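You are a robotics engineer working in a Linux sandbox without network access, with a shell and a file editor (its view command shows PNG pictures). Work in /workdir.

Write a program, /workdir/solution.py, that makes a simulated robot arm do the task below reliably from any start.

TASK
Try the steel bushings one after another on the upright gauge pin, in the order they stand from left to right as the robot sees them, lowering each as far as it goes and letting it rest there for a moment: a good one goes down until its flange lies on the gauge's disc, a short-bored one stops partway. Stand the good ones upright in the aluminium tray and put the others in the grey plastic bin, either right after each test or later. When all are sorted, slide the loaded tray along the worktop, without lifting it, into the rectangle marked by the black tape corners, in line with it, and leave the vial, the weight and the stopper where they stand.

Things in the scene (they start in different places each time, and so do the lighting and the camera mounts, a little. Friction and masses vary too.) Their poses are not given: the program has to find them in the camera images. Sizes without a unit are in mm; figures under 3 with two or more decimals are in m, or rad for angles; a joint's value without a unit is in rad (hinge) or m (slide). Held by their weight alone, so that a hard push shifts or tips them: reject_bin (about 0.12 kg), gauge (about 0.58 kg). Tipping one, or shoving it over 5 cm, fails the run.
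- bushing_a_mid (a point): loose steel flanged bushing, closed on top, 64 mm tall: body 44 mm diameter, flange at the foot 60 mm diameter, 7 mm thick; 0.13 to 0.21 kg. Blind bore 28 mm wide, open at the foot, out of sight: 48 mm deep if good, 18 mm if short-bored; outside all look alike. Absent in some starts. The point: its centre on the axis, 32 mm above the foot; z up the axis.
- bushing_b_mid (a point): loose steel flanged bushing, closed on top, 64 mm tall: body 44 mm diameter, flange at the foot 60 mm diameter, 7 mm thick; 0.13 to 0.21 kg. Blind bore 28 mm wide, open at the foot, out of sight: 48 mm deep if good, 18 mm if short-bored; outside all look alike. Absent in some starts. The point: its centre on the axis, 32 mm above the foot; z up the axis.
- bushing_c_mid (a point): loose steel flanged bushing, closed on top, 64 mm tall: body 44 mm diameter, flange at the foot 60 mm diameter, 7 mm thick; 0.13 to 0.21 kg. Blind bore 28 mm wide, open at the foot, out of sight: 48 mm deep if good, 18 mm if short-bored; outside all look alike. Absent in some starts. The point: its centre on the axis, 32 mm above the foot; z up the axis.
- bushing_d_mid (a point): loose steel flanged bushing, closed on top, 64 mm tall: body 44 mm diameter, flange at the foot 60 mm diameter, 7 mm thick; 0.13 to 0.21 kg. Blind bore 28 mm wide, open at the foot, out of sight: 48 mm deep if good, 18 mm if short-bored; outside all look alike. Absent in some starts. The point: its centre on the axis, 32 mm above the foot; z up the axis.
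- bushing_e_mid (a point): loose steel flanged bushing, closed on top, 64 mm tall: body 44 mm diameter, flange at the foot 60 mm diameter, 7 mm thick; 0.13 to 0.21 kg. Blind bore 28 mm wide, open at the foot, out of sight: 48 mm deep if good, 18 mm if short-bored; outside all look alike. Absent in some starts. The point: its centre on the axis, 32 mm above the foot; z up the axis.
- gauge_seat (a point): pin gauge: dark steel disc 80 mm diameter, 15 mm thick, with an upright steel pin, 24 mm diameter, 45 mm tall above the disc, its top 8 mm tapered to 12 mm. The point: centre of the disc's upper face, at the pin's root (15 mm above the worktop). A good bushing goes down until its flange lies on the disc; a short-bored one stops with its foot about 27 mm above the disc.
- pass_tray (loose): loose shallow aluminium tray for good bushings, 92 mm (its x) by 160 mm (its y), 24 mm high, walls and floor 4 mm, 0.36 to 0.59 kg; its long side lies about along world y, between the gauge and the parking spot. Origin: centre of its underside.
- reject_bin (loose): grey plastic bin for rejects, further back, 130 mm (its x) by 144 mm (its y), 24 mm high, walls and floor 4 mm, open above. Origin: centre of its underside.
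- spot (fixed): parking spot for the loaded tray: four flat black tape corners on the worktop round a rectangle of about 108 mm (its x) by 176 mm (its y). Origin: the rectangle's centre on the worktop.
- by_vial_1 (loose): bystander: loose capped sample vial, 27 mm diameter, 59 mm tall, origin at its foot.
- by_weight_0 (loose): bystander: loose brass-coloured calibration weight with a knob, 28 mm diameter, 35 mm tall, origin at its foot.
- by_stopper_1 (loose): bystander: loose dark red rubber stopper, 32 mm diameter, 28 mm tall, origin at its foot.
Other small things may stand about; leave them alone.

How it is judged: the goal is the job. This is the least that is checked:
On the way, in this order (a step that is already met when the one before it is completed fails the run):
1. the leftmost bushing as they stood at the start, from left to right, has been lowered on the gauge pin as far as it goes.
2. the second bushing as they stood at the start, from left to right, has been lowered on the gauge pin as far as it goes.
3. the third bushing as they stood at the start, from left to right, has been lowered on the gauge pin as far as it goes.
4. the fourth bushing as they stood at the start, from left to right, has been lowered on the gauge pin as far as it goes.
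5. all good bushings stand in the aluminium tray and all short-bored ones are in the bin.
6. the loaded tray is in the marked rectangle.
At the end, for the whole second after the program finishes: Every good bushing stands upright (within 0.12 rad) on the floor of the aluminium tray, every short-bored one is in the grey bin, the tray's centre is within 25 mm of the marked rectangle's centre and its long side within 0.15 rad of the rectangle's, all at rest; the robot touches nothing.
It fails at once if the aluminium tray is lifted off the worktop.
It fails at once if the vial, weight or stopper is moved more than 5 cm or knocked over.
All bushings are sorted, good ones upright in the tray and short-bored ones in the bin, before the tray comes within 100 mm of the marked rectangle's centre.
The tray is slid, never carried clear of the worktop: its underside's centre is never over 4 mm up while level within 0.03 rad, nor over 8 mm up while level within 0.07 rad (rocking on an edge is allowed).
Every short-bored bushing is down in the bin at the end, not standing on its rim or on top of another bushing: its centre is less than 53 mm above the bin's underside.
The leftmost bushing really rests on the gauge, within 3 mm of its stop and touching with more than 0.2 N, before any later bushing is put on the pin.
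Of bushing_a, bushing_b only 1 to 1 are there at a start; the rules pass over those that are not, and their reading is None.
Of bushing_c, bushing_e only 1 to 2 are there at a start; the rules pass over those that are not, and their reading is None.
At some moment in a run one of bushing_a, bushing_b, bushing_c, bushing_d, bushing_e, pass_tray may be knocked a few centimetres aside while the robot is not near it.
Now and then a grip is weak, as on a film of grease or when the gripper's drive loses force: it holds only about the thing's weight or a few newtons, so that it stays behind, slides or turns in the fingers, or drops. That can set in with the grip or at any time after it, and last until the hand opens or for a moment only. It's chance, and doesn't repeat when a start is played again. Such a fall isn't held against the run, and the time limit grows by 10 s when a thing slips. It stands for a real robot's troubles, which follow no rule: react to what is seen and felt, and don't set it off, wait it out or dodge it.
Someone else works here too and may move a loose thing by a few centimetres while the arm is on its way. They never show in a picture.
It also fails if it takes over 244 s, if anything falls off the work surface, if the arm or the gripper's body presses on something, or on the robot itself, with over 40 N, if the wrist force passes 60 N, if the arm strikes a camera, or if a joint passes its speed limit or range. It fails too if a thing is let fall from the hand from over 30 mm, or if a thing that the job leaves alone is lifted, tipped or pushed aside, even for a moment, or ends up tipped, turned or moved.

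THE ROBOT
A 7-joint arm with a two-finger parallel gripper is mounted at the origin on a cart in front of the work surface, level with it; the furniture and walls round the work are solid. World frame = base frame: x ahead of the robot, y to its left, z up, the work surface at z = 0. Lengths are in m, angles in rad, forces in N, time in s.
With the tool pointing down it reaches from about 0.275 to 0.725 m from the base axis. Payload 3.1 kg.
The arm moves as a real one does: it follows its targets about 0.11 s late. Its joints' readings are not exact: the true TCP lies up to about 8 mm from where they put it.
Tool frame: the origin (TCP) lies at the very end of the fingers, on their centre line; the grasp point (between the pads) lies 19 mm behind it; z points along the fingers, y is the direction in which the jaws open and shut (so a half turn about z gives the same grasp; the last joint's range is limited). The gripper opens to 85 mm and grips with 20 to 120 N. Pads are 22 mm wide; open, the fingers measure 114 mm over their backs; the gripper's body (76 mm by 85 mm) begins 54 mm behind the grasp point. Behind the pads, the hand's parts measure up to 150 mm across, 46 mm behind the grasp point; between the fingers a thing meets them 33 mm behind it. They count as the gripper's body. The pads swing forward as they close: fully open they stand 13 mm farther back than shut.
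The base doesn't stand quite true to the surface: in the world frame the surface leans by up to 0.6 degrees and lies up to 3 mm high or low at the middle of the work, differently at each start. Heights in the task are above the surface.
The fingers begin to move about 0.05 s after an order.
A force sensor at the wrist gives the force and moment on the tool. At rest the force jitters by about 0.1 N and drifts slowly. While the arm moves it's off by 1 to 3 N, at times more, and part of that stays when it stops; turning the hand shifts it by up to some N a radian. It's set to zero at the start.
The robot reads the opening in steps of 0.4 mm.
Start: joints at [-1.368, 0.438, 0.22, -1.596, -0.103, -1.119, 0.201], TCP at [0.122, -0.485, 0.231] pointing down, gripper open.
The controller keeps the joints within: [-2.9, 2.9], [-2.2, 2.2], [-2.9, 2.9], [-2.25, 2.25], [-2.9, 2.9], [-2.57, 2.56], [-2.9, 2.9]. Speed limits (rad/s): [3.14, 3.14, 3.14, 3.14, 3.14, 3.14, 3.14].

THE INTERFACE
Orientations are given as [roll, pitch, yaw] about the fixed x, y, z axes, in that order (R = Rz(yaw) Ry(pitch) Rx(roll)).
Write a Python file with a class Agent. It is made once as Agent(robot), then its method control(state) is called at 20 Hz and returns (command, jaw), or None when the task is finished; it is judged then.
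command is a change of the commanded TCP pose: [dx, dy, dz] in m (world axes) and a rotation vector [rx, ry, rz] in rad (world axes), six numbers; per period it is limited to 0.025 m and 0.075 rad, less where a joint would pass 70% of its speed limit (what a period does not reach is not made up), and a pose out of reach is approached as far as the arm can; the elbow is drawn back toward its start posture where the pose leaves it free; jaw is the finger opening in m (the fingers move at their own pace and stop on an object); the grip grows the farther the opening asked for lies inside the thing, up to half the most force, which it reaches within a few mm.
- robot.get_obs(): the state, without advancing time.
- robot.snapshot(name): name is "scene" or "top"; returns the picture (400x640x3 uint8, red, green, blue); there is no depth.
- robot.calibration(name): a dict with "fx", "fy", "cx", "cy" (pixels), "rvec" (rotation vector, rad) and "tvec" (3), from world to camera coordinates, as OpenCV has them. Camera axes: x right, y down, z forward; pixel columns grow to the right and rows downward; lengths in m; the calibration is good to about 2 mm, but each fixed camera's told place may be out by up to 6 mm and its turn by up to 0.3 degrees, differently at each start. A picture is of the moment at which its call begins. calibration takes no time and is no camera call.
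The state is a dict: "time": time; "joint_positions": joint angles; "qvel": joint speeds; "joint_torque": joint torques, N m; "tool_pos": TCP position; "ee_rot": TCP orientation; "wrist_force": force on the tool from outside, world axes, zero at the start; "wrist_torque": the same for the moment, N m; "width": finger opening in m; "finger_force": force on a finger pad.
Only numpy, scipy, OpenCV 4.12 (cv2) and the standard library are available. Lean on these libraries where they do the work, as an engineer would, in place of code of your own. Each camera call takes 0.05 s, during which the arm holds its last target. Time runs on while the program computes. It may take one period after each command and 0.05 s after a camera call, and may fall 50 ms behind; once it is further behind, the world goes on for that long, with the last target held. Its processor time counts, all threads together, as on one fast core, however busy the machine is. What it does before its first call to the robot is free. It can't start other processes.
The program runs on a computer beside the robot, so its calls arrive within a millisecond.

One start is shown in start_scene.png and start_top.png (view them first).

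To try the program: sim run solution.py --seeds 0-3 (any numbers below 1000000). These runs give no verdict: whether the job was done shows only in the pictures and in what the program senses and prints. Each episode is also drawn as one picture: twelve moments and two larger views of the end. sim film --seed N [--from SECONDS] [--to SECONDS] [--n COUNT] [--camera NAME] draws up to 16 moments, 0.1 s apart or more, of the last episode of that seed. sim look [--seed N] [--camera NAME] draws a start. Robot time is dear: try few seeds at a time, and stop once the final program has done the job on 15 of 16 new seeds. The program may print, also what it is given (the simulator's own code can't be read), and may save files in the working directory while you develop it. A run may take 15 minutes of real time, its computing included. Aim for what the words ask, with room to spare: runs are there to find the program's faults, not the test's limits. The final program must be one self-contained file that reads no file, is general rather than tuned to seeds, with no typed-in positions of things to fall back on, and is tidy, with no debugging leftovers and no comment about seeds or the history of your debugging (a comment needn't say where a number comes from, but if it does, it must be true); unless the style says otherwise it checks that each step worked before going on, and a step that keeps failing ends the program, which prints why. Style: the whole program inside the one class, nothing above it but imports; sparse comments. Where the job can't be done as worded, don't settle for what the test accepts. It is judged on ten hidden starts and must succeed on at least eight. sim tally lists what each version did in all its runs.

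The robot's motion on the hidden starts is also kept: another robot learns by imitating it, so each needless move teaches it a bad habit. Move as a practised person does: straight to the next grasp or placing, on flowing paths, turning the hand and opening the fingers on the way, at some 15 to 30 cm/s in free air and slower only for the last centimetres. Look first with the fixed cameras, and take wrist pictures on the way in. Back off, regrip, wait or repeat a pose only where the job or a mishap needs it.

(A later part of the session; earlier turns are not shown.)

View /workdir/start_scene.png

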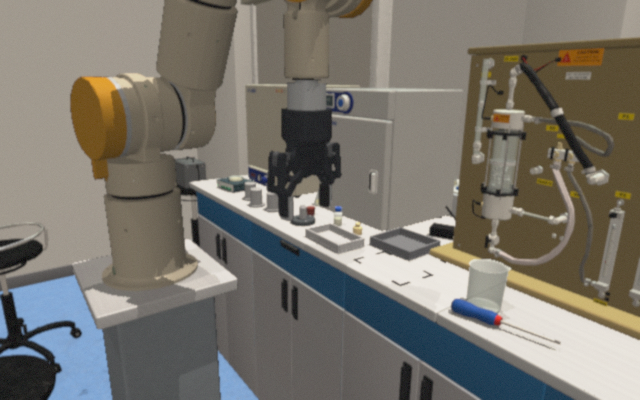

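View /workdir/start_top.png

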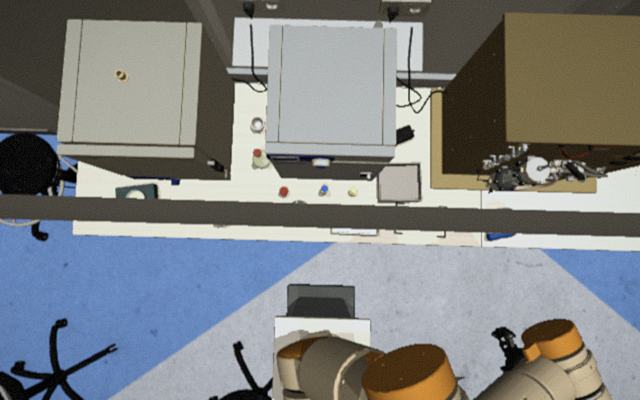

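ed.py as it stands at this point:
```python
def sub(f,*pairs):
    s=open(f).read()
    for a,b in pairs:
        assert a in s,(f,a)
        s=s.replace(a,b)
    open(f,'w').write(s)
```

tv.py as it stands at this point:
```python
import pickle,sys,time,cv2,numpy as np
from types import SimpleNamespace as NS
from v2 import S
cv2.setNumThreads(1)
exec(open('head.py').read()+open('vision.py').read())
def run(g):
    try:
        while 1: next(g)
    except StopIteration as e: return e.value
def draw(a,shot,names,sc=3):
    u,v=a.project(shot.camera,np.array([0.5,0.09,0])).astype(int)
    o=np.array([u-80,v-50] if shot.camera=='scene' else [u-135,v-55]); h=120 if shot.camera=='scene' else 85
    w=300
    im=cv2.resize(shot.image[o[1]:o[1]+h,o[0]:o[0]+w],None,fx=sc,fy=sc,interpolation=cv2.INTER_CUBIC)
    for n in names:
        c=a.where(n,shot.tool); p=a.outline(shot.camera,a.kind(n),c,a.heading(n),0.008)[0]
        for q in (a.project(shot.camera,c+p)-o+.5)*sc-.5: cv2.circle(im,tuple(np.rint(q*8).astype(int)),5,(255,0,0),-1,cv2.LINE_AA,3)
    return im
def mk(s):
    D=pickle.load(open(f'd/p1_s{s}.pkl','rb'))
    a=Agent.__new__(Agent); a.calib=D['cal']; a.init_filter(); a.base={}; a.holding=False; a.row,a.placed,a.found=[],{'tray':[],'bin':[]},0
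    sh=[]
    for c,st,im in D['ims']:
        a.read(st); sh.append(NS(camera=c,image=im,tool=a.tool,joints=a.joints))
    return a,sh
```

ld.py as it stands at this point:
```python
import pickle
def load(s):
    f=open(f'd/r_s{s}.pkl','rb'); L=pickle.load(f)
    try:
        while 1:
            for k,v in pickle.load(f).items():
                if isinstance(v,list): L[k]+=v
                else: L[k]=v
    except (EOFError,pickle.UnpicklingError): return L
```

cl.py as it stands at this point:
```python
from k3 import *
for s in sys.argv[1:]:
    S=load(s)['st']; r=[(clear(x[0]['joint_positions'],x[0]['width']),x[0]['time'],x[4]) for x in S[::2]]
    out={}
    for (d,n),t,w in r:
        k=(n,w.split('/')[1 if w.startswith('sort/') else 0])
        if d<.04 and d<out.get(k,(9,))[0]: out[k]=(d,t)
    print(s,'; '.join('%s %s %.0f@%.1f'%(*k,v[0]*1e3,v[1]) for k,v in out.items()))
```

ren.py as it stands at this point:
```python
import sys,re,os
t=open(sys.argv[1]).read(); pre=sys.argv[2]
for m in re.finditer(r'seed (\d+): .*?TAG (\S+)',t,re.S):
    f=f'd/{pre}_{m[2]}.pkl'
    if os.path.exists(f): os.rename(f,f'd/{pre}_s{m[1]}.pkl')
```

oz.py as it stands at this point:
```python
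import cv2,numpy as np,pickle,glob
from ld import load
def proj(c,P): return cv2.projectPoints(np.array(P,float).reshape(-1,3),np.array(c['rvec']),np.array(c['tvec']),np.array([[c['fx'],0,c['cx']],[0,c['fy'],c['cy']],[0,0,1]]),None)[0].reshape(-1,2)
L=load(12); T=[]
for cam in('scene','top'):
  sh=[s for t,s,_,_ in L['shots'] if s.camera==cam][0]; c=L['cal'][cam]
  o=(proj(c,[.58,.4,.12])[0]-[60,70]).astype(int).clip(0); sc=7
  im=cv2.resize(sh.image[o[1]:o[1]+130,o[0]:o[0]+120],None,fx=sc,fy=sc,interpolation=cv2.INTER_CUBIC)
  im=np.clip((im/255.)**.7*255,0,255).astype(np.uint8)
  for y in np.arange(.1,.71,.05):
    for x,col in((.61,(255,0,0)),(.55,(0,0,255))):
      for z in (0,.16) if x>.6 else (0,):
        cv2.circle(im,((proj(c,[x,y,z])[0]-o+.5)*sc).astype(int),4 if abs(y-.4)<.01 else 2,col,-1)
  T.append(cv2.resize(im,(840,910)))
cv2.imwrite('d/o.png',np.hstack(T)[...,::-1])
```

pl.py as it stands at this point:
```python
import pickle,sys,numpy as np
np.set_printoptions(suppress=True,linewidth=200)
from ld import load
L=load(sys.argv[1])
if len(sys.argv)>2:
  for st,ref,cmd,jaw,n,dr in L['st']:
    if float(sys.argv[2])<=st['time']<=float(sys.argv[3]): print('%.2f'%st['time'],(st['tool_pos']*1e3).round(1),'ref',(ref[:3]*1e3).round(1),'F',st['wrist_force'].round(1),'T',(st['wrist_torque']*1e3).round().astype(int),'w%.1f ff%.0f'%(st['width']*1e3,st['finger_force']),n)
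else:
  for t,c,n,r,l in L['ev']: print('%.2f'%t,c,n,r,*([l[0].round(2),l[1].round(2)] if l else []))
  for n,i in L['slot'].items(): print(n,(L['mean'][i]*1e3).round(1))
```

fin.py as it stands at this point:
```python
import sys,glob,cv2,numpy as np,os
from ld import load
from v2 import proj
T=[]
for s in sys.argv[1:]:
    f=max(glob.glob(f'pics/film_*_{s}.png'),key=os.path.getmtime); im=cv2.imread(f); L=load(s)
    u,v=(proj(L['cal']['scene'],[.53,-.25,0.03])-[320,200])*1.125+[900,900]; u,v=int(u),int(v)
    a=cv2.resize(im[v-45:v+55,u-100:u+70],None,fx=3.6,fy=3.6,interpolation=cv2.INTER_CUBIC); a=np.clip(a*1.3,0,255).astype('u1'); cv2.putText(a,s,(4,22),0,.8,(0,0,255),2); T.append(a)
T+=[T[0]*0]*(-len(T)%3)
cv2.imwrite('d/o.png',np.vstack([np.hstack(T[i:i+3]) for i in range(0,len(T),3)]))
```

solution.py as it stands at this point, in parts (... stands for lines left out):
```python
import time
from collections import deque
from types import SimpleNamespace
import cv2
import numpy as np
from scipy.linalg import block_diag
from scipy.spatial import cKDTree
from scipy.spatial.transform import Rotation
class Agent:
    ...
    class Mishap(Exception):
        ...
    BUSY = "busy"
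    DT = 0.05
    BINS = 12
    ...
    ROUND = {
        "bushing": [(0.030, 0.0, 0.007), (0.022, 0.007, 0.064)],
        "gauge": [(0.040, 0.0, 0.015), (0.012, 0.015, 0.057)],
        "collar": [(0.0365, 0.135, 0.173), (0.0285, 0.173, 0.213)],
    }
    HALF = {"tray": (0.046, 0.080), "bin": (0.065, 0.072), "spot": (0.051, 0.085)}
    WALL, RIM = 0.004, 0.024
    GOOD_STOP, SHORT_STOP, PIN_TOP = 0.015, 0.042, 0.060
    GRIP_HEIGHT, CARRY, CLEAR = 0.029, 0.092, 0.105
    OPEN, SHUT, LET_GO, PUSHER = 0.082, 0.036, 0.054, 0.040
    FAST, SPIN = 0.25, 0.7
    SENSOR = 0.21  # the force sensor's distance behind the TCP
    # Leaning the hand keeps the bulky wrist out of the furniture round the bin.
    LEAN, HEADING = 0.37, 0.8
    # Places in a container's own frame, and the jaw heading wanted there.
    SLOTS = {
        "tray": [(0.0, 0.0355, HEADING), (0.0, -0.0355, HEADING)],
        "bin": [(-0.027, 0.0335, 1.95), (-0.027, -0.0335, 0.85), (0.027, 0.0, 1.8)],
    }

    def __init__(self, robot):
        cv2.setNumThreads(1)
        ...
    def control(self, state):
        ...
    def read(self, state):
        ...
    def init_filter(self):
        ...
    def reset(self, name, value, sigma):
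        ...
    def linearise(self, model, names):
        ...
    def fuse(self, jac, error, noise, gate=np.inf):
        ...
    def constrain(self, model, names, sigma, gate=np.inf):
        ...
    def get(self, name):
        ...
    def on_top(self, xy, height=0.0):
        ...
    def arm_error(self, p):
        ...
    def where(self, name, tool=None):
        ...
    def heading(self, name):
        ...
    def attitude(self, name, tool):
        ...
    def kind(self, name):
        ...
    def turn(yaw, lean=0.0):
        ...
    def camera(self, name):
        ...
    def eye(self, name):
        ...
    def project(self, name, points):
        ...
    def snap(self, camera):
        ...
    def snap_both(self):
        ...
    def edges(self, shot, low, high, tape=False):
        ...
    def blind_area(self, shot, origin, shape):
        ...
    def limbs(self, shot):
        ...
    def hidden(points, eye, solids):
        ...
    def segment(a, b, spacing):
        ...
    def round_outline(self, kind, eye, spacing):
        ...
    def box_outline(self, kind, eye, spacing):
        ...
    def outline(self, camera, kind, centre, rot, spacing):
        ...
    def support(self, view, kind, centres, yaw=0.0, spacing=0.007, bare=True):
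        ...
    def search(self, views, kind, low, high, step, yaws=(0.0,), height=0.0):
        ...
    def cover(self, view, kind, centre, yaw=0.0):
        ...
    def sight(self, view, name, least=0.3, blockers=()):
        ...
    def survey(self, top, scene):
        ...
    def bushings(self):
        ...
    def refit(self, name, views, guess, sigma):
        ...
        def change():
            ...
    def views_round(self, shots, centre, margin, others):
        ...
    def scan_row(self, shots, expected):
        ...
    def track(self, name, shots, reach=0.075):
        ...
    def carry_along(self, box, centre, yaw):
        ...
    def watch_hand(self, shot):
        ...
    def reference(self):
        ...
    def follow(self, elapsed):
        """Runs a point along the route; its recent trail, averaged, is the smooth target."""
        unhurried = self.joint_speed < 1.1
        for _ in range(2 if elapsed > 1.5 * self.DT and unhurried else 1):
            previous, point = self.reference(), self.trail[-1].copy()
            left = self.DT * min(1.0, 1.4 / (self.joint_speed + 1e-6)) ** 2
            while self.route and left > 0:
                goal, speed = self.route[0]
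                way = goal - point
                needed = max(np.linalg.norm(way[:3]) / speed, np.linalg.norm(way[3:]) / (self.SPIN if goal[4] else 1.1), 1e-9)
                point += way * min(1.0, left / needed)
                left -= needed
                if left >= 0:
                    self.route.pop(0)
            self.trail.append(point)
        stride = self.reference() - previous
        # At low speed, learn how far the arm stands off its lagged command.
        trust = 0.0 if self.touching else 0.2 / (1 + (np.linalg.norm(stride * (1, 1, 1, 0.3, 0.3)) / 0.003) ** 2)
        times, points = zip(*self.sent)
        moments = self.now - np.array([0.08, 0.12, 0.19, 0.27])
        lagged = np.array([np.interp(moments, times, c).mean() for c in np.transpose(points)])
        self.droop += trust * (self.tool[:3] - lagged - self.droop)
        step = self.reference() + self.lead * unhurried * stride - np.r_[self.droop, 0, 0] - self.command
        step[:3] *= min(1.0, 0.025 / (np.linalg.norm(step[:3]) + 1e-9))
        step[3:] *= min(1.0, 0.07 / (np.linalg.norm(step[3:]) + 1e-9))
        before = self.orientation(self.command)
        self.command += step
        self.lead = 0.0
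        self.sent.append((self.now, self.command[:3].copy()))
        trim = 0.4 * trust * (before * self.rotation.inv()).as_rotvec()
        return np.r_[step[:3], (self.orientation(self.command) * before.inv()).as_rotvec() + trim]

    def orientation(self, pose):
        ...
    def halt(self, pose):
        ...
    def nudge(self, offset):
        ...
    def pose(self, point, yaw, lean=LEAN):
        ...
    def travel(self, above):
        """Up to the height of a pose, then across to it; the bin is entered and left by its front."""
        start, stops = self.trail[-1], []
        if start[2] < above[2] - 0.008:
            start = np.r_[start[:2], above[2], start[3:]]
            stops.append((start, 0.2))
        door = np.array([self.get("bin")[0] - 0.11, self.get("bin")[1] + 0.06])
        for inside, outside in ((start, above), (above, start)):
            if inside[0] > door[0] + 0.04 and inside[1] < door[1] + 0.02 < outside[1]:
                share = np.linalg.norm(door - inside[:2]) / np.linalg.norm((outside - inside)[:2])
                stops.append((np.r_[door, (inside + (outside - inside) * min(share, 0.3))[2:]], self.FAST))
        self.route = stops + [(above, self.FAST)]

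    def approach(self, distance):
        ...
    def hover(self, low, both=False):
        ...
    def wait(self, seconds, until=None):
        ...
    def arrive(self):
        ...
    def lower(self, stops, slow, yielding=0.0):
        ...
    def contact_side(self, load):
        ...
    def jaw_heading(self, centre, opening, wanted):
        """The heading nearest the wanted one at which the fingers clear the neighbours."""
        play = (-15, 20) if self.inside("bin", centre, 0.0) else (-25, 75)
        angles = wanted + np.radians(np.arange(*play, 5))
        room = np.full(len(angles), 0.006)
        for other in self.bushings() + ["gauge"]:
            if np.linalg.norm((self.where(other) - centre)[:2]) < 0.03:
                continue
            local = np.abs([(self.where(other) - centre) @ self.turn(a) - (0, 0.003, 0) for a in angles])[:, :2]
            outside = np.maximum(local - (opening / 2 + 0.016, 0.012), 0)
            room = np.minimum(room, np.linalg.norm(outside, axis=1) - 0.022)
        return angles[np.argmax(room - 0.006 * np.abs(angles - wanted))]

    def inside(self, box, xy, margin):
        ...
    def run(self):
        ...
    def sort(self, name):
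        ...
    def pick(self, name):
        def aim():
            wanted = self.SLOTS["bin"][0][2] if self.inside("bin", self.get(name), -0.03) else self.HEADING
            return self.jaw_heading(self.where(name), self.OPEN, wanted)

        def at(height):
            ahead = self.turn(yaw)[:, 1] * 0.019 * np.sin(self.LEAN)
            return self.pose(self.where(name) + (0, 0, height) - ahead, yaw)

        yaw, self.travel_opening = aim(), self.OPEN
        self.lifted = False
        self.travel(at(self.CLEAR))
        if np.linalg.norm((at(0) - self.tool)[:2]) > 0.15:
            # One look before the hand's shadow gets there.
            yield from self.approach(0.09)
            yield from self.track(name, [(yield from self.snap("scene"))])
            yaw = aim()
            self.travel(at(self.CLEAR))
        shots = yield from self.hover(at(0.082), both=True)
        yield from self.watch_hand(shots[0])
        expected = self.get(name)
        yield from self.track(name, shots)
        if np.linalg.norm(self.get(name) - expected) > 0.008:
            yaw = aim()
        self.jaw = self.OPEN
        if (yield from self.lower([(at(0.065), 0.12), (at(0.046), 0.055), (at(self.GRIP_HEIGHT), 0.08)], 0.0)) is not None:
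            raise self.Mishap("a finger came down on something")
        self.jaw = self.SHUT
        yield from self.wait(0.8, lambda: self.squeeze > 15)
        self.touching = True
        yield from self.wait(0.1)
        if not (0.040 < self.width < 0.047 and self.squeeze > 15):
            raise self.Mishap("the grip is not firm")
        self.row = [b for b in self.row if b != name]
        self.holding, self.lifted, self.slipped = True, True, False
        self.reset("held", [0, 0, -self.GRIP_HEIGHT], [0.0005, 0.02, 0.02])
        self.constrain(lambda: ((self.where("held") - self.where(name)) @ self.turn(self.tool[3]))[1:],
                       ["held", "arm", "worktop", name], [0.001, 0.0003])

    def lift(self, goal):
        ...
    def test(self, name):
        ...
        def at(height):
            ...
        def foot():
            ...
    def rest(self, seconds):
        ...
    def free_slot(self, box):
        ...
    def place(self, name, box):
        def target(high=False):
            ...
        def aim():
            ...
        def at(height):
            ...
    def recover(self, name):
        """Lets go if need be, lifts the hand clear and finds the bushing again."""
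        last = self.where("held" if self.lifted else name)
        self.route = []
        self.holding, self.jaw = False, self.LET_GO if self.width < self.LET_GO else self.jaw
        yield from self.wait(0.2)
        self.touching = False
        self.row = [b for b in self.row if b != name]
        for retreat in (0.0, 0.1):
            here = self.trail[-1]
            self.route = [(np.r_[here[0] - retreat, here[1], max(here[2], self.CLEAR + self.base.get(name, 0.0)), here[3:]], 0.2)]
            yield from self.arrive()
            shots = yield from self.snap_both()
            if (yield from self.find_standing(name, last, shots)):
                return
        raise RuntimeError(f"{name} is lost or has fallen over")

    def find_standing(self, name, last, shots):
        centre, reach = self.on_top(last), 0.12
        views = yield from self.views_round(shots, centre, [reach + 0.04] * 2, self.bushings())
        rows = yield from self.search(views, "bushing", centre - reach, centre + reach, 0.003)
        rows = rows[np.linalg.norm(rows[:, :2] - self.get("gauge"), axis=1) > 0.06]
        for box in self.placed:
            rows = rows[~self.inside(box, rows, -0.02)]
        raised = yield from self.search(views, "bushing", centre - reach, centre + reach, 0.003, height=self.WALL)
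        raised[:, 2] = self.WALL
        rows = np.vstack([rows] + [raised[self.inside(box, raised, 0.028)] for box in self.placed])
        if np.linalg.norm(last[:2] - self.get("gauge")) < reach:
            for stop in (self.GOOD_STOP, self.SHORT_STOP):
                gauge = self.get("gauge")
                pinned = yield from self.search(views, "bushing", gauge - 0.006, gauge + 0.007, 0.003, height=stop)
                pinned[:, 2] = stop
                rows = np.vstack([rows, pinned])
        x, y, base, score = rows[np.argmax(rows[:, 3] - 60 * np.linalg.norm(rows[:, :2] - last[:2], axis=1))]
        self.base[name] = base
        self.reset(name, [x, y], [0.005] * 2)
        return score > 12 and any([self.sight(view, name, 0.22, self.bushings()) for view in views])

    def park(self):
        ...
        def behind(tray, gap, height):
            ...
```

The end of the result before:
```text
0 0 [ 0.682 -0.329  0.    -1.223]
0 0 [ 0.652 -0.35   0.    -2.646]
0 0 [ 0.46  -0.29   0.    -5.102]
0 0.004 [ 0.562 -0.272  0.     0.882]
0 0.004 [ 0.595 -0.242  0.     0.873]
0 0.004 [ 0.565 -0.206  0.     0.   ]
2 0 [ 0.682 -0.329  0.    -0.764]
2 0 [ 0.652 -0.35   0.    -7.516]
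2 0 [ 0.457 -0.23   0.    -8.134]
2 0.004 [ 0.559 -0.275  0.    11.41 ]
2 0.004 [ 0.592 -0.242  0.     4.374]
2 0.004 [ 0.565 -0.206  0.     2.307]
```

```bash
cd /workdir; python3 - <<'E'
from ed import sub
sub('motion.py',
('''the fingers clear the neighbours."""
        play = (-15, 20) if self.inside("bin", centre, 0.0) else (-25, 75)
        angles = wanted + np.radians(np.arange(*play, 5))
        room = np.full(len(angles), 0.006)
''','''the hand clears neighbours and furniture."""
        in_bin = self.inside("bin", centre, 0.0)
        angles = wanted + np.radians(np.arange(-15, 20, 5) if in_bin else np.arange(-25, 75, 5))
        room = np.full(len(angles), 0.006)
        if not in_bin:
            room = np.minimum(room, 0.4 * (self.BACK - centre[0] - 0.075 * np.abs(np.cos(angles))))
'''),
('''        x, y, base, score = rows[np.argmax(rows[:, 3] - 60 * np.linalg.norm(rows[:, :2] - last[:2], axis=1))]
''','''        rows[:, 3] -= np.minimum(100 * np.linalg.norm(rows[:, :2] - last[:2], axis=1), 7)
        x, y, base, score = rows[rows[:, 3].argmax()]
'''),("score > 12 and","score > 5 and"))
sub('head.py',("    LEAN, HEADING = 0.37, 0.8\n","    LEAN, HEADING = 0.37, 0.8\n    BACK = 0.595  # beside the bin's alcove, the furniture begins at this x\n"))
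E
cat head.py vision.py motion.py > solution.py
cat > jh.py <<'E'
from tv import *
exec(open("solution.py").read())
from ld import load
L=load(12); a=Agent.__new__(Agent); a.calib=L['cal']; a.mean,a.slot=L['mean'],L['slot']; a.row=['bushing 3','bushing 4']; a.placed={'tray':[],'bin':[]}; a.base={}
for c in [(.5,.37),(.52,.37),(.53,.37),(.55,.37),(.569,.37),(.53,.30),(.54,.27),(.53,.25),(.55,.2)]: print(c,round(a.jaw_heading(np.r_[c,0],a.OPEN,a.HEADING),2))
E
python3 jh.py
sed -i "s/^OB={/OB={'oven':([.603,.335,0],[1,.8,.5]),'ohandle':([.575,.355,.2],[1,.385,.32]),/" k3.py
python3 cl.py 0 1 3 4 5 6 7 8 9 10 11 12 13 20 43
cat head.py vision.py motion.py dev.py inj.py > injrun.py; sim run injrun.py --seeds 12,13 > log.txt; python3 ren.py log.txt r; cat log.txt | tee -a alllogs.txt;python3 cl.py 12 13
```

```text
(0.5, 0.37) 0.8
(0.52, 0.37) 0.8
(0.53, 0.37) 0.89
(0.55, 0.37) 1.15
(0.569, 0.37) 1.41
(0.53, 0.3) 1.15
(0.54, 0.27) 1.06
(0.53, 0.25) 0.8
(0.55, 0.2) 1.15
0 Hohandle pick 37@4.1; Hohandle test 37@7.5; Hinc scan_row 39@14.8; Hinc pick 36@28.7; Hhandle pick 32@28.9; Wknob park 35@44.3
1 Wknob park 35@44.1
3 
4 Hohandle pick 39@4.2; Hohandle test 37@10.6; Hinc park 40@41.2
5 Hboard place 21@49.2; Winc place 24@50.6; Winc snap_both 23@50.8; Winc park 19@51.5; Wknob park 37@56.2
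6 Hohandle pick 36@4.2; Hohandle test 40@7.3; Hhandle place 37@48.5; Hinc place 28@48.6; Hinc pick 35@28.9; Hhandle pick 33@29.0; Winc place 29@50.5; Winc snap_both 28@50.6; Winc park 24@51.2; Hinc park 25@51.5; Hhandle park 27@51.7
7 Hohandle test 40@19.5; Hinc scan_row 39@26.9; Hinc pick 37@27.4; Hhandle park 35@51.6; Wknob park 36@55.2; Winc park 32@56.5
8 Hhandle park 38@57.8
9 Hohandle test 33@7.6; Hinc place 38@14.8; Hinc snap_both 38@14.9; Hinc scan_row 35@15.1; Hinc pick 34@15.6; Hhandle place 39@25.7; Hhandle pick 33@29.2
10 Hohandle pick 20@17.2; Hohandle test 14@19.3; Hoven pick 23@17.8; Hoven test 39@18.7; Wknob park 39@43.7; Winc park 37@45.1
11 Hinc pick 35@28.4; Wknob park 38@43.5; Winc park 37@44.7
12 Hinc place 38@14.7; Winc place 37@19.6; Hoven pick 10@24.0; Hohandle pick -5@24.1
13 
20 Wknob park 32@44.5; Winc park 39@45.5
43 Hinc place 38@28.9; Hinc snap_both 38@29.2; Hinc scan_row 35@29.4; Hinc pick 33@29.9; Hhandle park 34@53.5
seed 12: ran (74.65 s)
  peaks (forces smoothed over 0.04 s; joint_speed as a share of its limit): {'wrist_N': 32.03, 'joint_speed': 0.59}; upsets: ['bushing_c knocked at 13.6 s']
  printed:
    TAG 0.02640
    INJ gauge (0.008, 0.009)
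    9.6 s: bushing 1 stuck 59 mm up; trying again
    12.2 s: bushing 1 is short-bored
    INJ box
    15.8 s: bushing 1 caught 23 mm up in the bin; trying again
    17.1 s: bushing 1 caught 23 mm up in the bin; trying again
    18.2 s: bushing 1 caught 22 mm up in the bin; trying again
    21.3 s: bushing 2 has moved by 71 mm
    INJ gauge (-0.005, 0.003)
    30.1 s: bushing 2 is short-bored
    INJ stays on gauge
    30.9 s: trouble with bushing 2: injected
    36.0 s: bin has moved by 10 mm
    INJ gauge (0.002, -0.015)
    45.2 s: bushing 3 stuck 59 mm up; trying again
    48.7 s: bushing 3 is good
    INJ drop
    51.0 s: trouble with bushing 3: injected drop
    59.7 s: bushing 4 is short-bored
    63.6 s: bushing 4 caught 9 mm up in the bin; trying again
    64.9 s: bushing 4 caught 12 mm up in the bin; trying again
    66.1 s: the bushing has slid -12 mm in the fingers
    73.3 s: tray parked, 4 mm and 0.01 rad off
seed 13: ran (60.0 s)
  peaks (forces smoothed over 0.04 s; joint_speed as a share of its limit): {'wrist_N': 26.65, 'joint_speed': 0.56}; upsets: ['gauge was moved 32 mm at 2.6 s', 'bushing_b knocked at 43.4 s']
  printed:
    TAG 0.06340
    8.4 s: gauge has moved by 28 mm
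    INJ gauge (0.008, 0.009)
    9.7 s: bushing 1 stuck 58 mm up; trying again
    11.2 s: bushing 1 stuck 58 mm up; trying again
    13.8 s: bushing 1 is short-bored
    INJ box
    17.4 s: bushing 1 caught 24 mm up in the bin; trying again
    18.6 s: bushing 1 caught 23 mm up in the bin; trying again
    INJ gauge (-0.005, 0.003)
    28.5 s: bushing 2 stuck 57 mm up; trying again
    32.0 s: bushing 2 is good
    INJ stays on gauge
    32.8 s: trouble with bushing 2: injected
    INJ gauge (0.002, -0.015)
    44.5 s: bushing 3 stuck 60 mm up; trying again
    46.8 s: bin has moved by 20 mm
    47.0 s: bushing 3 is short-bored
    INJ drop
    50.0 s: trouble with bushing 3: injected drop
    58.7 s: tray parked, 1 mm and 0.00 rad off
seed 12 drawn, picture: /workdir/pics/film_50_12.png
seed 13 drawn, picture: /workdir/pics/film_50_13.png
2 run
12 Hinc place 38@14.6; Winc place 18@66.0; Hoven pick 7@25.1; Hohandle pick 8@24.8; Hoven test 11@26.1; Hohandle test -7@26.6; Hhandle pick 40@39.0; Winc snap_both 18@66.2; Winc park 18@66.7; Hinc park 39@67.0
13 Wknob park 40@56.5; Winc park 34@58.0
```

```bash
cd /workdir; cat >> oz.py <<'E'
from scipy.optimize import least_squares
O={c:(proj(L['cal'][c],[.58,.4,.12])[0]-[60,70]).astype(int).clip(0) for c in L['cal']}
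for a,b in (((548,190),(535,350)),((548,332),(575,400))):
  r=least_squares(lambda p:np.concatenate([proj(L['cal'][c],p)[0]-(O[c]+np.array(q)/7-.5) for c,q in(('scene',a),('top',b))]),[.58,.37,.2]); print(r.x,r.fun)
E
python3 oz.py; python3 pl.py 12 25.9 27.2; python3 pl.py 12 62.8 66.4; python3 fin.py 12 13
```

View /workdir/d/o.png

```text
[0.61021679 0.31522873 0.28866524] [ 0.79008165 -0.04426753 -0.32676758  0.51152297]
[0.60613042 0.31430488 0.21647407] [ 0.02440005 -0.00128074 -0.01055915  0.01665692]
25.90 [576.5 362.6  31.7] ref [576.  362.2  34.2] F [-0.3  0.3 -1.5] T [101 415  19] w42.6 ff61 sort/test/lift/lift/wait
25.95 [576.4 362.6  32.1] ref [576.  362.2  39.2] F [-0.4 -0.2 -1.7] T [ 63 449   8] w42.6 ff61 sort/test/lift/lift/wait
26.00 [576.5 363.   33.1] ref [576.  362.2  46.4] F [-0.3 -0.4 -2.5] T [ 62 470 -14] w42.6 ff61 sort/test/lift/lift/wait
26.05 [576.8 363.8  35.8] ref [576.  362.2  55.2] F [-0.3  1.  -2.8] T [139 436  19] w42.6 ff61 sort/test/lift/lift/wait
26.10 [576.4 363.4  40.5] ref [576.  362.2  64.9] F [ 0.7 -0.  -3.6] T [ 91 479   1] w42.6 ff61 sort/test/lift/lift/wait
26.15 [576.2 362.9  47.6] ref [576.  362.2  74.9] F [ 0.8 -0.5 -2.2] T [ 75 502 -14] w42.6 ff61 sort/test/lift/lift/wait
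26.20 [576.5 362.8  57. ] ref [576.  362.2  84.9] F [ 1.1 -0.4 -1.5] T [ 63 471  -9] w42.6 ff61 sort/test/lift/lift/wait
26.25 [577.2 363.3  67.5] ref [576.  362.   94.8] F [-1.1  1.5 -0. ] T [127 618   0] w42.6 ff61 sort/test/lift/lift/wait
26.30 [577.  363.   77.7] ref [575.8 361.1 104. ] F [-0.3  1.  -0.8] T [ 81 538  -8] w42.6 ff61 sort/test/lift/lift/snap/snap
26.35 [576.7 362.6  87.6] ref [574.2 353.5 117.8] F [-1.2  1.2 -1.2] T [114 401  24] w42.6 ff61 sort/test/hover/approach
26.45 [576.3 360.5 107.9] ref [572.6 345.9 121.6] F [-0.5  0.3 -0.1] T [ 36 391 -15] w42.6 ff61 sort/test/hover/approach
26.50 [576.  359.9 114.1] ref [570.6 336.  123.5] F [  8.8   4.3 -32.2] T [1248 2032  443] w42.2 ff66 sort/test/hover/approach
26.55 [573.5 356.2 116.7] ref [568.2 324.6 124.2] F [-0.9 -0.9 -4.3] T [ 41 788 -30] w42.2 ff69 sort/test/hover/approach
26.60 [573.2 351.2 123.6] ref [565.7 312.5 124.3] F [-3.9  3.4  1.7] T [ 524 1466  109] w42.2 ff70 sort/test/hover/approach
26.65 [571.8 340.5 126.9] ref [563.2 300.2 124.3] F [1.1 1.7 2.1] T [255 308  68] w42.2 ff69 sort/test/hover/approach
26.70 [569.1 326.7 127.6] ref [560.6 288.  124.3] F [-1.  -0.3  0. ] T [ 22 445 -36] w42.2 ff69 sort/test/hover/approach
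26.75 [566.9 314.1 128. ] ref [558.1 275.8 124.3] F [ 0.7  0.3 -0.9] T [116 356  13] w42.2 ff69 sort/test/hover/approach
26.80 [564.  301.7 127.6] ref [555.6 263.5 124.3] F [ 0.6 -0.6 -1.3] T [129 425   4] w42.2 ff69 sort/test/hover/approach
26.85 [561.2 289.4 127.2] ref [553.  251.3 124.3] F [ 0.9 -0.6 -0.5] T [147 435  -1] w42.2 ff69 sort/test/hover/approach
26.90 [558.7 277.3 127.2] ref [550.5 239.  124.3] F [ 0.7 -0.8 -0.8] T [162 415   6] w42.2 ff69 sort/test/hover/approach
26.95 [556.2 265.2 127.2] ref [548.  226.8 124.3] F [ 0.4 -0.2 -0.1] T [185 416   0] w42.2 ff69 sort/test/hover/approach
27.00 [553.7 253.1 127.3] ref [545.4 214.5 124.3] F [ 1.5 -0.2 -1. ] T [180 409   2] w42.2 ff69 sort/test/hover/approach
27.05 [551.3 241.  127.3] ref [542.9 202.3 124.3] F [ 1.5 -0.5  0.8] T [206 403   4] w42.2 ff69 sort/test/hover/approach
27.10 [548.8 228.8 127.3] ref [540.4 190.1 124.3] F [ 0.8  1.1 -1.6] T [205 397   9] w42.2 ff69 sort/test/hover/approach
27.15 [546.3 216.6 127.3] ref [537.8 177.8 124.3] F [ 0.1 -0.5 -0.2] T [217 398   4] w42.2 ff69 sort/test/hover/approach
27.20 [543.8 204.5 127.3] ref [535.3 165.6 124.3] F [-1.5 -0.1 -0.2] T [223 380   7] w42.2 ff69 sort/test/hover/approach
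62.80 [ 628.9 -252.4   64.3] ref [ 628.1 -254.6   57.4] F [ 0.1 -0.2 -1.7] T [-100  469    5] w42.2 ff64 sort/place/lower
62.85 [ 629.4 -253.    62.8] ref [ 628.3 -254.6   55.1] F [ 0.1  0.8 -1.5] T [-109  439   -7] w42.2 ff64 sort/place/lower
62.90 [ 629.7 -253.6   61. ] ref [ 628.9 -254.6   53.1] F [-0.   0.4 -2. ] T [-118  432    0] w42.2 ff64 sort/place/lower
62.95 [ 629.6 -253.9   58.7] ref [ 629.6 -254.6   51.3] F [-0.5 -0.1 -1.2] T [-115  454   -4] w42.2 ff64 sort/place/lower
63.00 [ 629.5 -254.1   56.3] ref [ 630.4 -254.6   49.8] F [-0.1  0.4 -1.8] T [-110  480    1] w42.2 ff64 sort/place/lower
63.05 [ 629.5 -254.1   53.9] ref [ 631.1 -254.6   48.6] F [-0.8  0.1 -2. ] T [-106  487    0] w42.2 ff64 sort/place/lower
63.10 [ 630.  -254.    51.9] ref [ 631.6 -254.6   47.5] F [-0.3 -0.4 -1.5] T [-97 482   4] w42.2 ff64 sort/place/lower
63.15 [ 630.8 -253.9   50.3] ref [ 631.9 -254.6   46.5] F [ 0.  -0.5 -2. ] T [-103  476   12] w42.2 ff64 sort/place/lower
63.20 [ 631.7 -253.8   49.1] ref [ 632.  -254.6   45.5] F [ 0.1 -0.2 -1.9] T [-101  467    4] w42.2 ff64 sort/place/lower
63.25 [ 632.3 -253.8   48.1] ref [ 632.  -254.6   44.5] F [-0.1  0.  -1.7] T [-95 444  17] w42.2 ff64 sort/place/lower
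63.30 [ 632.6 -253.9   47.2] ref [ 632.  -254.6   43.5] F [-0.  -0.2 -1.6] T [-87 442  -6] w42.2 ff64 sort/place/lower
63.35 [ 632.6 -254.1   46.3] ref [ 632.  -254.6   42.5] F [-0.3  0.1 -1.9] T [-93 453   1] w42.2 ff64 sort/place/lower
63.40 [ 632.3 -254.3   45.2] ref [ 632.  -254.6   41.5] F [-0.  -0.1 -1.8] T [-88 463  11] w42.2 ff64 sort/place/lower
63.45 [ 632.  -254.4   44.1] ref [ 632.  -254.6   40.5] F [-0.1 -0.1 -1.5] T [-85 451  -1] w42.2 ff64 sort/place/lower
63.50 [ 632.  -254.5   43.1] ref [ 632.  -254.6   39.5] F [ 0.4 -0.1 -1.3] T [-59 393   3] w42.2 ff64 sort/place/lower
63.55 [ 632.4 -254.8   42.6] ref [ 632.  -254.6   42.6] F [-2.1  1.3  8. ] T [385  95 165] w42.2 ff65 sort/place/lower
63.60 [ 633.3 -255.3   42.4] ref [ 632.  -254.6   42.6] F [-4.2  0.6 14.5] T [ 330 -196  126] w42.2 ff65 sort/place/lower
63.65 [ 633.7 -255.3   42.5] ref [ 632.  -254.6   42.7] F [-1.8  0.6  7.7] T [ 161 -115   69] w42.2 ff65 sort/place/arrive
63.70 [ 633.9 -255.2   42.6] ref [ 632.  -254.6   43. ] F [-1.5 -0.7  4.9] T [-212   95  -78] w42.2 ff65 sort/place/arrive
63.75 [ 633.8 -255.2   42.7] ref [ 632.  -254.6   43.8] F [-0.3 -0.8  2.4] T [-204   71  -67] w42.2 ff64 sort/place/arrive/wait
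63.80 [ 633.9 -255.    42.7] ref [ 632.  -254.6   44.9] F [ 0.3 -0.8  0.9] T [-204  131  -62] w42.2 ff64 sort/place/arrive/wait
63.85 [ 633.4 -254.6   42.7] ref [ 632.  -254.6   46.2] F [ 1.1 -0.8  1.7] T [-155   -6  -58] w42.2 ff64 sort/place/arrive/wait
63.90 [ 632.8 -254.1   42.7] ref [ 632.  -254.6   47.4] F [ 0.8 -0.6  1.9] T [-167  -63  -68] w42.2 ff64 sort/place/arrive/wait
63.95 [ 632.3 -253.7   42.7] ref [ 632.  -254.6   48.2] F [ 1.5 -0.4  1.5] T [-140 -103  -62] w42.2 ff64 sort/place/arrive/wait
64.00 [ 631.1 -253.2   43. ] ref [ 632.  -254.6   48.5] F [-0.1  0.5 -2.7] T [-61 416  24] w42.2 ff64 sort/place/arrive/wait
64.05 [ 630.6 -253.    44. ] ref [ 632.  -254.6   48.6] F [ 0.1  0.3 -2.8] T [-67 404  10] w42.2 ff64 sort/place/arrive/wait
64.10 [ 630.9 -253.4   45.7] ref [ 631.9 -254.6   48.6] F [-0.1  0.3 -1.4] T [-91 454   5] w42.2 ff64 sort/place/lower
64.15 [ 631.4 -253.9   47.1] ref [ 631.6 -254.6   48.5] F [ 0.2  0.1 -1.6] T [-106  441   -9] w42.2 ff64 sort/place/lower
64.20 [ 631.6 -254.2   47.9] ref [ 631.2 -254.8   48.3] F [ 0.3 -0.4 -2. ] T [-113  456    1] w42.2 ff64 sort/place/lower
64.25 [ 631.7 -254.4   48.4] ref [ 630.5 -254.9   48. ] F [-0.4 -0.3 -1.8] T [-102  459   -4] w42.2 ff64 sort/place/lower
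64.30 [ 631.7 -254.6   48.7] ref [ 629.9 -255.1   47.4] F [ 0.3 -0.1 -1.7] T [-111  428  -10] w42.2 ff64 sort/place/lower
64.35 [ 631.1 -254.7   48.6] ref [ 629.4 -255.2   46.6] F [ 0.3 -0.3 -2. ] T [-112  434   -4] w42.2 ff64 sort/place/lower
64.40 [ 630.1 -254.9   48.2] ref [ 629.2 -255.2   45.7] F [ 0.5 -0.3 -2. ] T [-97 462   4] w42.2 ff64 sort/place/lower
64.45 [ 629.1 -255.2   47.8] ref [ 629.1 -255.3   44.7] F [ 0.  -0.3 -2.1] T [-106  470    6] w42.2 ff64 sort/place/lower
64.50 [ 628.3 -255.5   47.6] ref [ 629.1 -255.3   43.7] F [-0.2 -0.3 -1.6] T [-103  493    7] w42.2 ff64 sort/place/lower
64.55 [ 628.4 -255.9   47.6] ref [ 629.1 -255.3   42.7] F [ 0.  -0.  -1.9] T [-98 498   0] w42.2 ff64 sort/place/lower
64.60 [ 629.2 -256.2   47.9] ref [ 629.1 -255.3   41.7] F [-0.2  0.1 -1.9] T [-96 490   1] w42.2 ff64 sort/place/lower
64.65 [ 630.4 -256.6   48. ] ref [ 629.1 -255.3   40.7] F [ 0.1 -0.  -0.9] T [-114  415  -10] w42.2 ff64 sort/place/lower
64.70 [ 631.3 -256.4   46.9] ref [ 629.1 -255.3   46.9] F [-0.4  1.   8. ] T [177 139  56] w42.2 ff65 sort/place/lower
64.75 [ 632.4 -256.3   45.9] ref [ 629.1 -255.3   46.9] F [ 0.2  1.7 13.1] T [ 362 -294   83] w42.2 ff65 sort/place/lower
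64.80 [ 632.7 -255.9   45.5] ref [ 629.1 -255.3   46.9] F [ 0.4 -0.6 11.2] T [-318 -216  -22] w42.2 ff65 sort/place/snap/snap
64.85 [ 632.6 -256.2   46. ] ref [ 629.1 -255.3   47.3] F [-1.4 -0.5  9.2] T [-119  160   -3] w42.2 ff65 sort/place/arrive
64.95 [ 632.4 -256.1   46.1] ref [ 629.1 -255.3   48.1] F [ 0.2 -1.1  7.2] T [-351  -40  -36] w42.2 ff65 sort/place/arrive/wait
65.00 [ 632.3 -256.1   46.1] ref [ 629.1 -255.3   49.2] F [ 1.  -1.1  8. ] T [-363 -229  -48] w42.2 ff65 sort/place/arrive/wait
65.05 [ 632.2 -256.    46.2] ref [ 629.1 -255.3   50.5] F [ 1.1 -1.6  6.7] T [-483 -218  -70] w42.2 ff65 sort/place/arrive/wait
65.10 [ 631.9 -255.8   46.4] ref [ 629.1 -255.3   51.7] F [ 1.5 -1.2  5.4] T [-371 -220  -51] w42.2 ff64 sort/place/arrive/wait
65.15 [ 631.2 -255.2   46.7] ref [ 629.1 -255.3   52.4] F [ 0.8 -0.5  1.9] T [-234   61  -29] w42.2 ff64 sort/place/arrive/wait
65.20 [ 630.1 -254.5   47.2] ref [ 629.1 -255.3   52.8] F [ 0.2 -0.3 -1.7] T [-117  391    7] w42.2 ff64 sort/place/arrive/wait
65.25 [ 629.  -254.    47.8] ref [ 629.1 -255.3   52.9] F [-0.4  0.4 -2.6] T [-74 544  20] w42.2 ff64 sort/place/arrive/wait
65.30 [ 629.1 -254.1   49.1] ref [ 629.1 -255.2   52.8] F [-0.5  0.3 -2.2] T [-102  483    8] w42.2 ff64 sort/place/lower
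65.35 [ 629.5 -254.6   50.4] ref [ 629.4 -255.2   52.7] F [-0.2  0.  -2.4] T [-105  436   -6] w42.2 ff64 sort/place/lower
65.40 [ 629.6 -254.8   51.1] ref [ 629.8 -255.    52.4] F [-0.1 -0.4 -2. ] T [-102  456  -10] w42.2 ff64 sort/place/lower
65.45 [ 629.6 -254.9   51.6] ref [ 630.4 -254.8   51.8] F [ 0.  -0.4 -2. ] T [-96 473   4] w42.2 ff64 sort/place/lower
65.50 [ 629.8 -255.2   52. ] ref [ 630.9 -254.6   50.9] F [-0.5 -0.5 -1.9] T [-117  468   10] w42.2 ff64 sort/place/lower
65.55 [ 630.2 -255.2   52.3] ref [ 631.4 -254.4   49.9] F [-0.5 -0.  -2.4] T [-104  498    7] w42.2 ff64 sort/place/lower
65.60 [ 631.  -255.4   53. ] ref [ 631.6 -254.4   48.7] F [ 0.3 -0.3 -2.7] T [-110  487   -1] w42.2 ff64 sort/place/lower
65.65 [ 632.2 -255.5   53.8] ref [ 631.7 -254.3   47.5] F [ 0.1 -0.2 -1.7] T [-106  442   -1] w42.2 ff64 sort/place/lower
65.70 [ 633.  -255.6   54.1] ref [ 631.7 -254.3   46.5] F [ 0.3 -0.5 -1. ] T [-110  396  -16] w42.2 ff64 sort/place/lower
65.75 [ 632.9 -255.2   52.8] ref [ 631.7 -254.3   45.4] F [ 0.6 -0.2 -1. ] T [-109  376  -17] w42.2 ff64 sort/place/lower
65.80 [ 631.5 -254.4   49.9] ref [ 631.7 -254.3   44.4] F [-0.1  0.4 -1.8] T [-74 485   5] w42.2 ff64 sort/place/lower
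65.85 [ 630.6 -253.8   47.1] ref [ 631.7 -254.3   43.4] F [-0.5 -0.3 -2.1] T [-82 504   8] w42.2 ff64 sort/place/lower
65.90 [ 631.5 -254.    45.8] ref [ 631.7 -254.3   45.8] F [-1.1  2.3 10.8] T [323 171  78] w42.2 ff65 sort/place/lower
65.95 [ 632.4 -254.2   45.2] ref [ 631.7 -254.3   45.8] F [-1.1  2.7 14.8] T [543 -23 118] w42.2 ff65 sort/place/lower
66.00 [ 632.8 -254.2   44.8] ref [ 631.7 -254.3   45.8] F [-0.8  1.8 12.9] T [270  40  66] w42.2 ff65 sort/place/snap/snap
66.05 [ 632.9 -254.6   45.3] ref [ 631.7 -254.3   45.8] F [-1.7  0.3  8.1] T [ 17 303  27] w42.2 ff65 sort/snap_both/snap/snap
66.15 [ 632.3 -254.5   44.7] ref [ 631.7 -254.3   45.8] F [ 0.5  0.4 -1.4] T [-97 373  -3] w42.2 ff64 sort/snap_both/snap/snap
66.25 [ 632.2 -254.6   44.9] ref [ 631.7 -254.3   47.2] F [ 0.1 -0.1  0.5] T [-85 319  -3] w53.5 ff0 park/hover/approach
66.35 [ 632.1 -254.4   44.6] ref [ 631.7 -254.3   50. ] F [-0.5  0.  -0.3] T [-61 365   2] w53.9 ff0 park/hover/approach
66.40 [ 632.1 -254.4   44.9] ref [ 631.7 -254.3   55. ] F [-0.1 -0.3  0.2] T [-94 295  -6] w53.9 ff0 park/hover/approach
```

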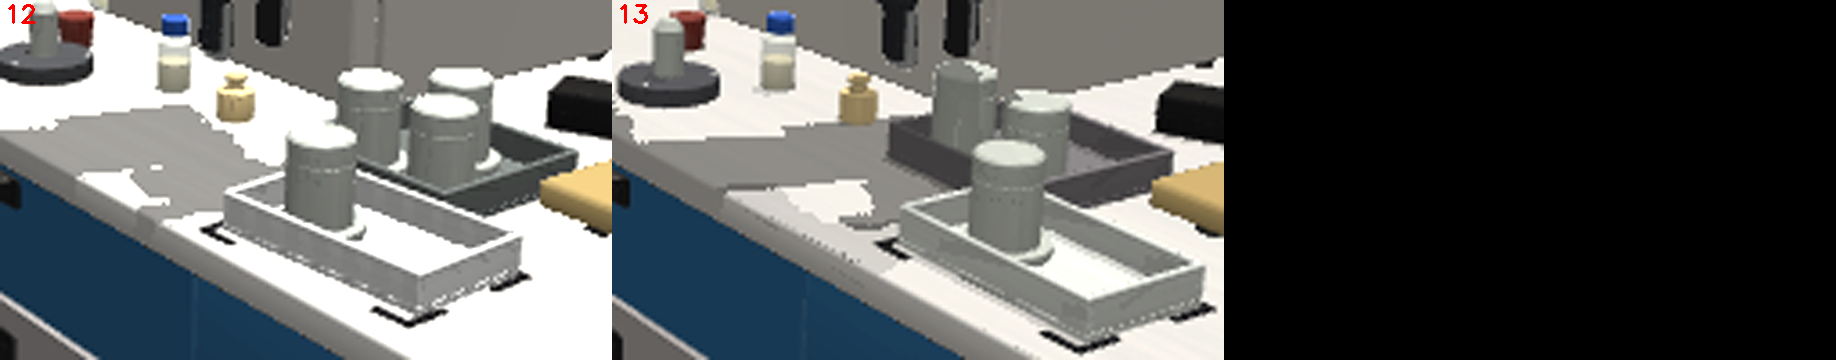

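```bash
cd /workdir; python3 - <<'E'
from ed import sub
sub('motion.py',
('''            start = np.r_[start[:2], above[2], start[3:]]
            stops.append((start, 0.2))
''','''            x = start[0]
            if x > self.BACK - 0.04 and not self.inside("bin", start, -0.02):
                # Door handles overhang the back of the worktop.
                stops.append((np.r_[start[:2], max(start[2], 0.09), start[3:]], 0.15))
                x = self.BACK - 0.045
            start = np.r_[x, start[1], above[2], start[3:]]
            stops.append((start, 0.2))
'''),
('''                needed = max(np.linalg.norm(way[:3]) / speed, np.linalg.norm(way[3:]) / (self.SPIN if goal[4] else 1.1), 1e-9)
''','''                spin = self.SPIN if goal[4] else self.SPIN_UPRIGHT
                needed = max(np.linalg.norm(way[:3]) / speed, np.linalg.norm(way[3:]) / spin, 1e-9)
'''),
('''        if (yield from self.lower([(at(0.065), 0.12), (at(0.046), 0.055), (at(self.GRIP_HEIGHT), 0.08)], 0.0)) is not None:
''','''        stops = [(at(0.065), 0.12), (at(0.046), 0.055), (at(self.GRIP_HEIGHT), 0.08)]
        if (yield from self.lower(stops, 0.0)) is not None:
'''),
('''            self.route = [(np.r_[here[0] - retreat, here[1], max(here[2], self.CLEAR + self.base.get(name, 0.0)), here[3:]], 0.2)]
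''','''            height = max(here[2], self.CLEAR + self.base.get(name, 0.0))
            self.route = [(np.r_[here[0] - retreat, here[1], height, here[3:]], 0.2)]
'''))
sub('head.py',("    FAST, SPIN = 0.25, 0.7\n","    FAST, SPIN, SPIN_UPRIGHT = 0.25, 0.7, 1.1\n"))
E
cat head.py vision.py motion.py > solution.py; awk 'length>120{print FILENAME": "FNR}' solution.py; python3 -m pyflakes solution.py 2>&1 | head
cat > crop.py <<'E'
import sys,re,cv2,numpy as np
T=[]
for s,p in re.findall(r'seed (\d+) drawn, picture: (\S+)',open(sys.argv[1]).read()):
    im=cv2.imread(p); a=cv2.resize(im[835:1025,780:1100],None,fx=2.8,fy=2.8,interpolation=cv2.INTER_CUBIC); cv2.putText(a,s,(5,25),0,.9,(0,0,255),2); T.append(a)
T+=[T[0]*0]*(len(T)%2)
cv2.imwrite('d/o.png',np.vstack([np.hstack(T[i:i+2]) for i in range(0,len(T),2)]))
E
sim run solution.py --seeds 100-103 > f1.txt; cat f1.txt; python3 crop.py f1.txt
```

View /workdir/d/o.png

```text
seed 100: ran (45.71 s, 0.07 s of it while the program computed)
  peaks (forces smoothed over 0.04 s; joint_speed as a share of its limit): {'wrist_N': 60.17, 'joint_speed': 0.58}; upsets: ['pass_tray knocked at 7.1 s']
  printed:
    9.5 s: bushing 1 stuck 59 mm up; trying again
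    11.1 s: bushing 1 stuck 58 mm up; trying again
    14.4 s: tray has moved by 27 mm
    14.5 s: bushing 1 is good
    26.1 s: bushing 2 is good
    36.4 s: bushing 3 is short-bored
    Stopped: the tray is blocked
seed 101: ran (47.02 s, 0.07 s of it while the program computed)
  peaks (forces smoothed over 0.04 s; joint_speed as a share of its limit): {'wrist_N': 30.81, 'joint_speed': 0.58}; upsets: ['bushing_a knocked at 27.8 s']
  printed:
    11.6 s: bushing 1 is good
    22.9 s: bushing 2 is short-bored
    36.2 s: bushing 1 has moved by 21 mm
    36.3 s: bushing 3 is good
    45.7 s: tray parked, 3 mm and 0.00 rad off
seed 102: ran (18.16 s, 0.06 s of it while the program computed)
  peaks (forces smoothed over 0.04 s; joint_speed as a share of its limit): {'wrist_N': 38.93, 'joint_speed': 0.27}; upsets: ['bushing_a was moved 26 mm at 3.8 s', 'bushing_d knocked at 9.4 s']
  printed:
    4.2 s: bushing 1 has moved by 26 mm
    5.6 s: trouble with bushing 1: a finger came down on something
    7.6 s: trouble with bushing 1: a finger came down on something
    9.7 s: trouble with bushing 1: a finger came down on something
    11.7 s: trouble with bushing 1: a finger came down on something
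    13.7 s: trouble with bushing 1: a finger came down on something
    15.8 s: trouble with bushing 1: a finger came down on something
    Stopped: cannot get a lasting hold of bushing 1
seed 103: ran (62.72 s, 0.07 s of it while the program computed)
  peaks (forces smoothed over 0.04 s; joint_speed as a share of its limit): {'wrist_N': 23.81, 'joint_speed': 0.57}; upsets: ['gauge was moved 18 mm at 2.8 s', 'bushing_e knocked at 20.3 s']
  printed:
    8.4 s: gauge has moved by 18 mm
    10.7 s: bushing 1 is short-bored
    23.8 s: bushing 2 is short-bored
    28.0 s: bushing 4 has moved by 39 mm
    32.9 s: trouble with bushing 3: it slipped out of the fingers
    40.3 s: bushing 3 is good
    50.0 s: bushing 4 is short-bored
    61.4 s: tray parked, 2 mm and 0.01 rad off
seed 100 drawn, picture: /workdir/pics/film_54_100.png
seed 101 drawn, picture: /workdir/pics/film_54_101.png
seed 102 drawn, picture: /workdir/pics/film_54_102.png
seed 103 drawn, picture: /workdir/pics/film_54_103.png
4 run
```

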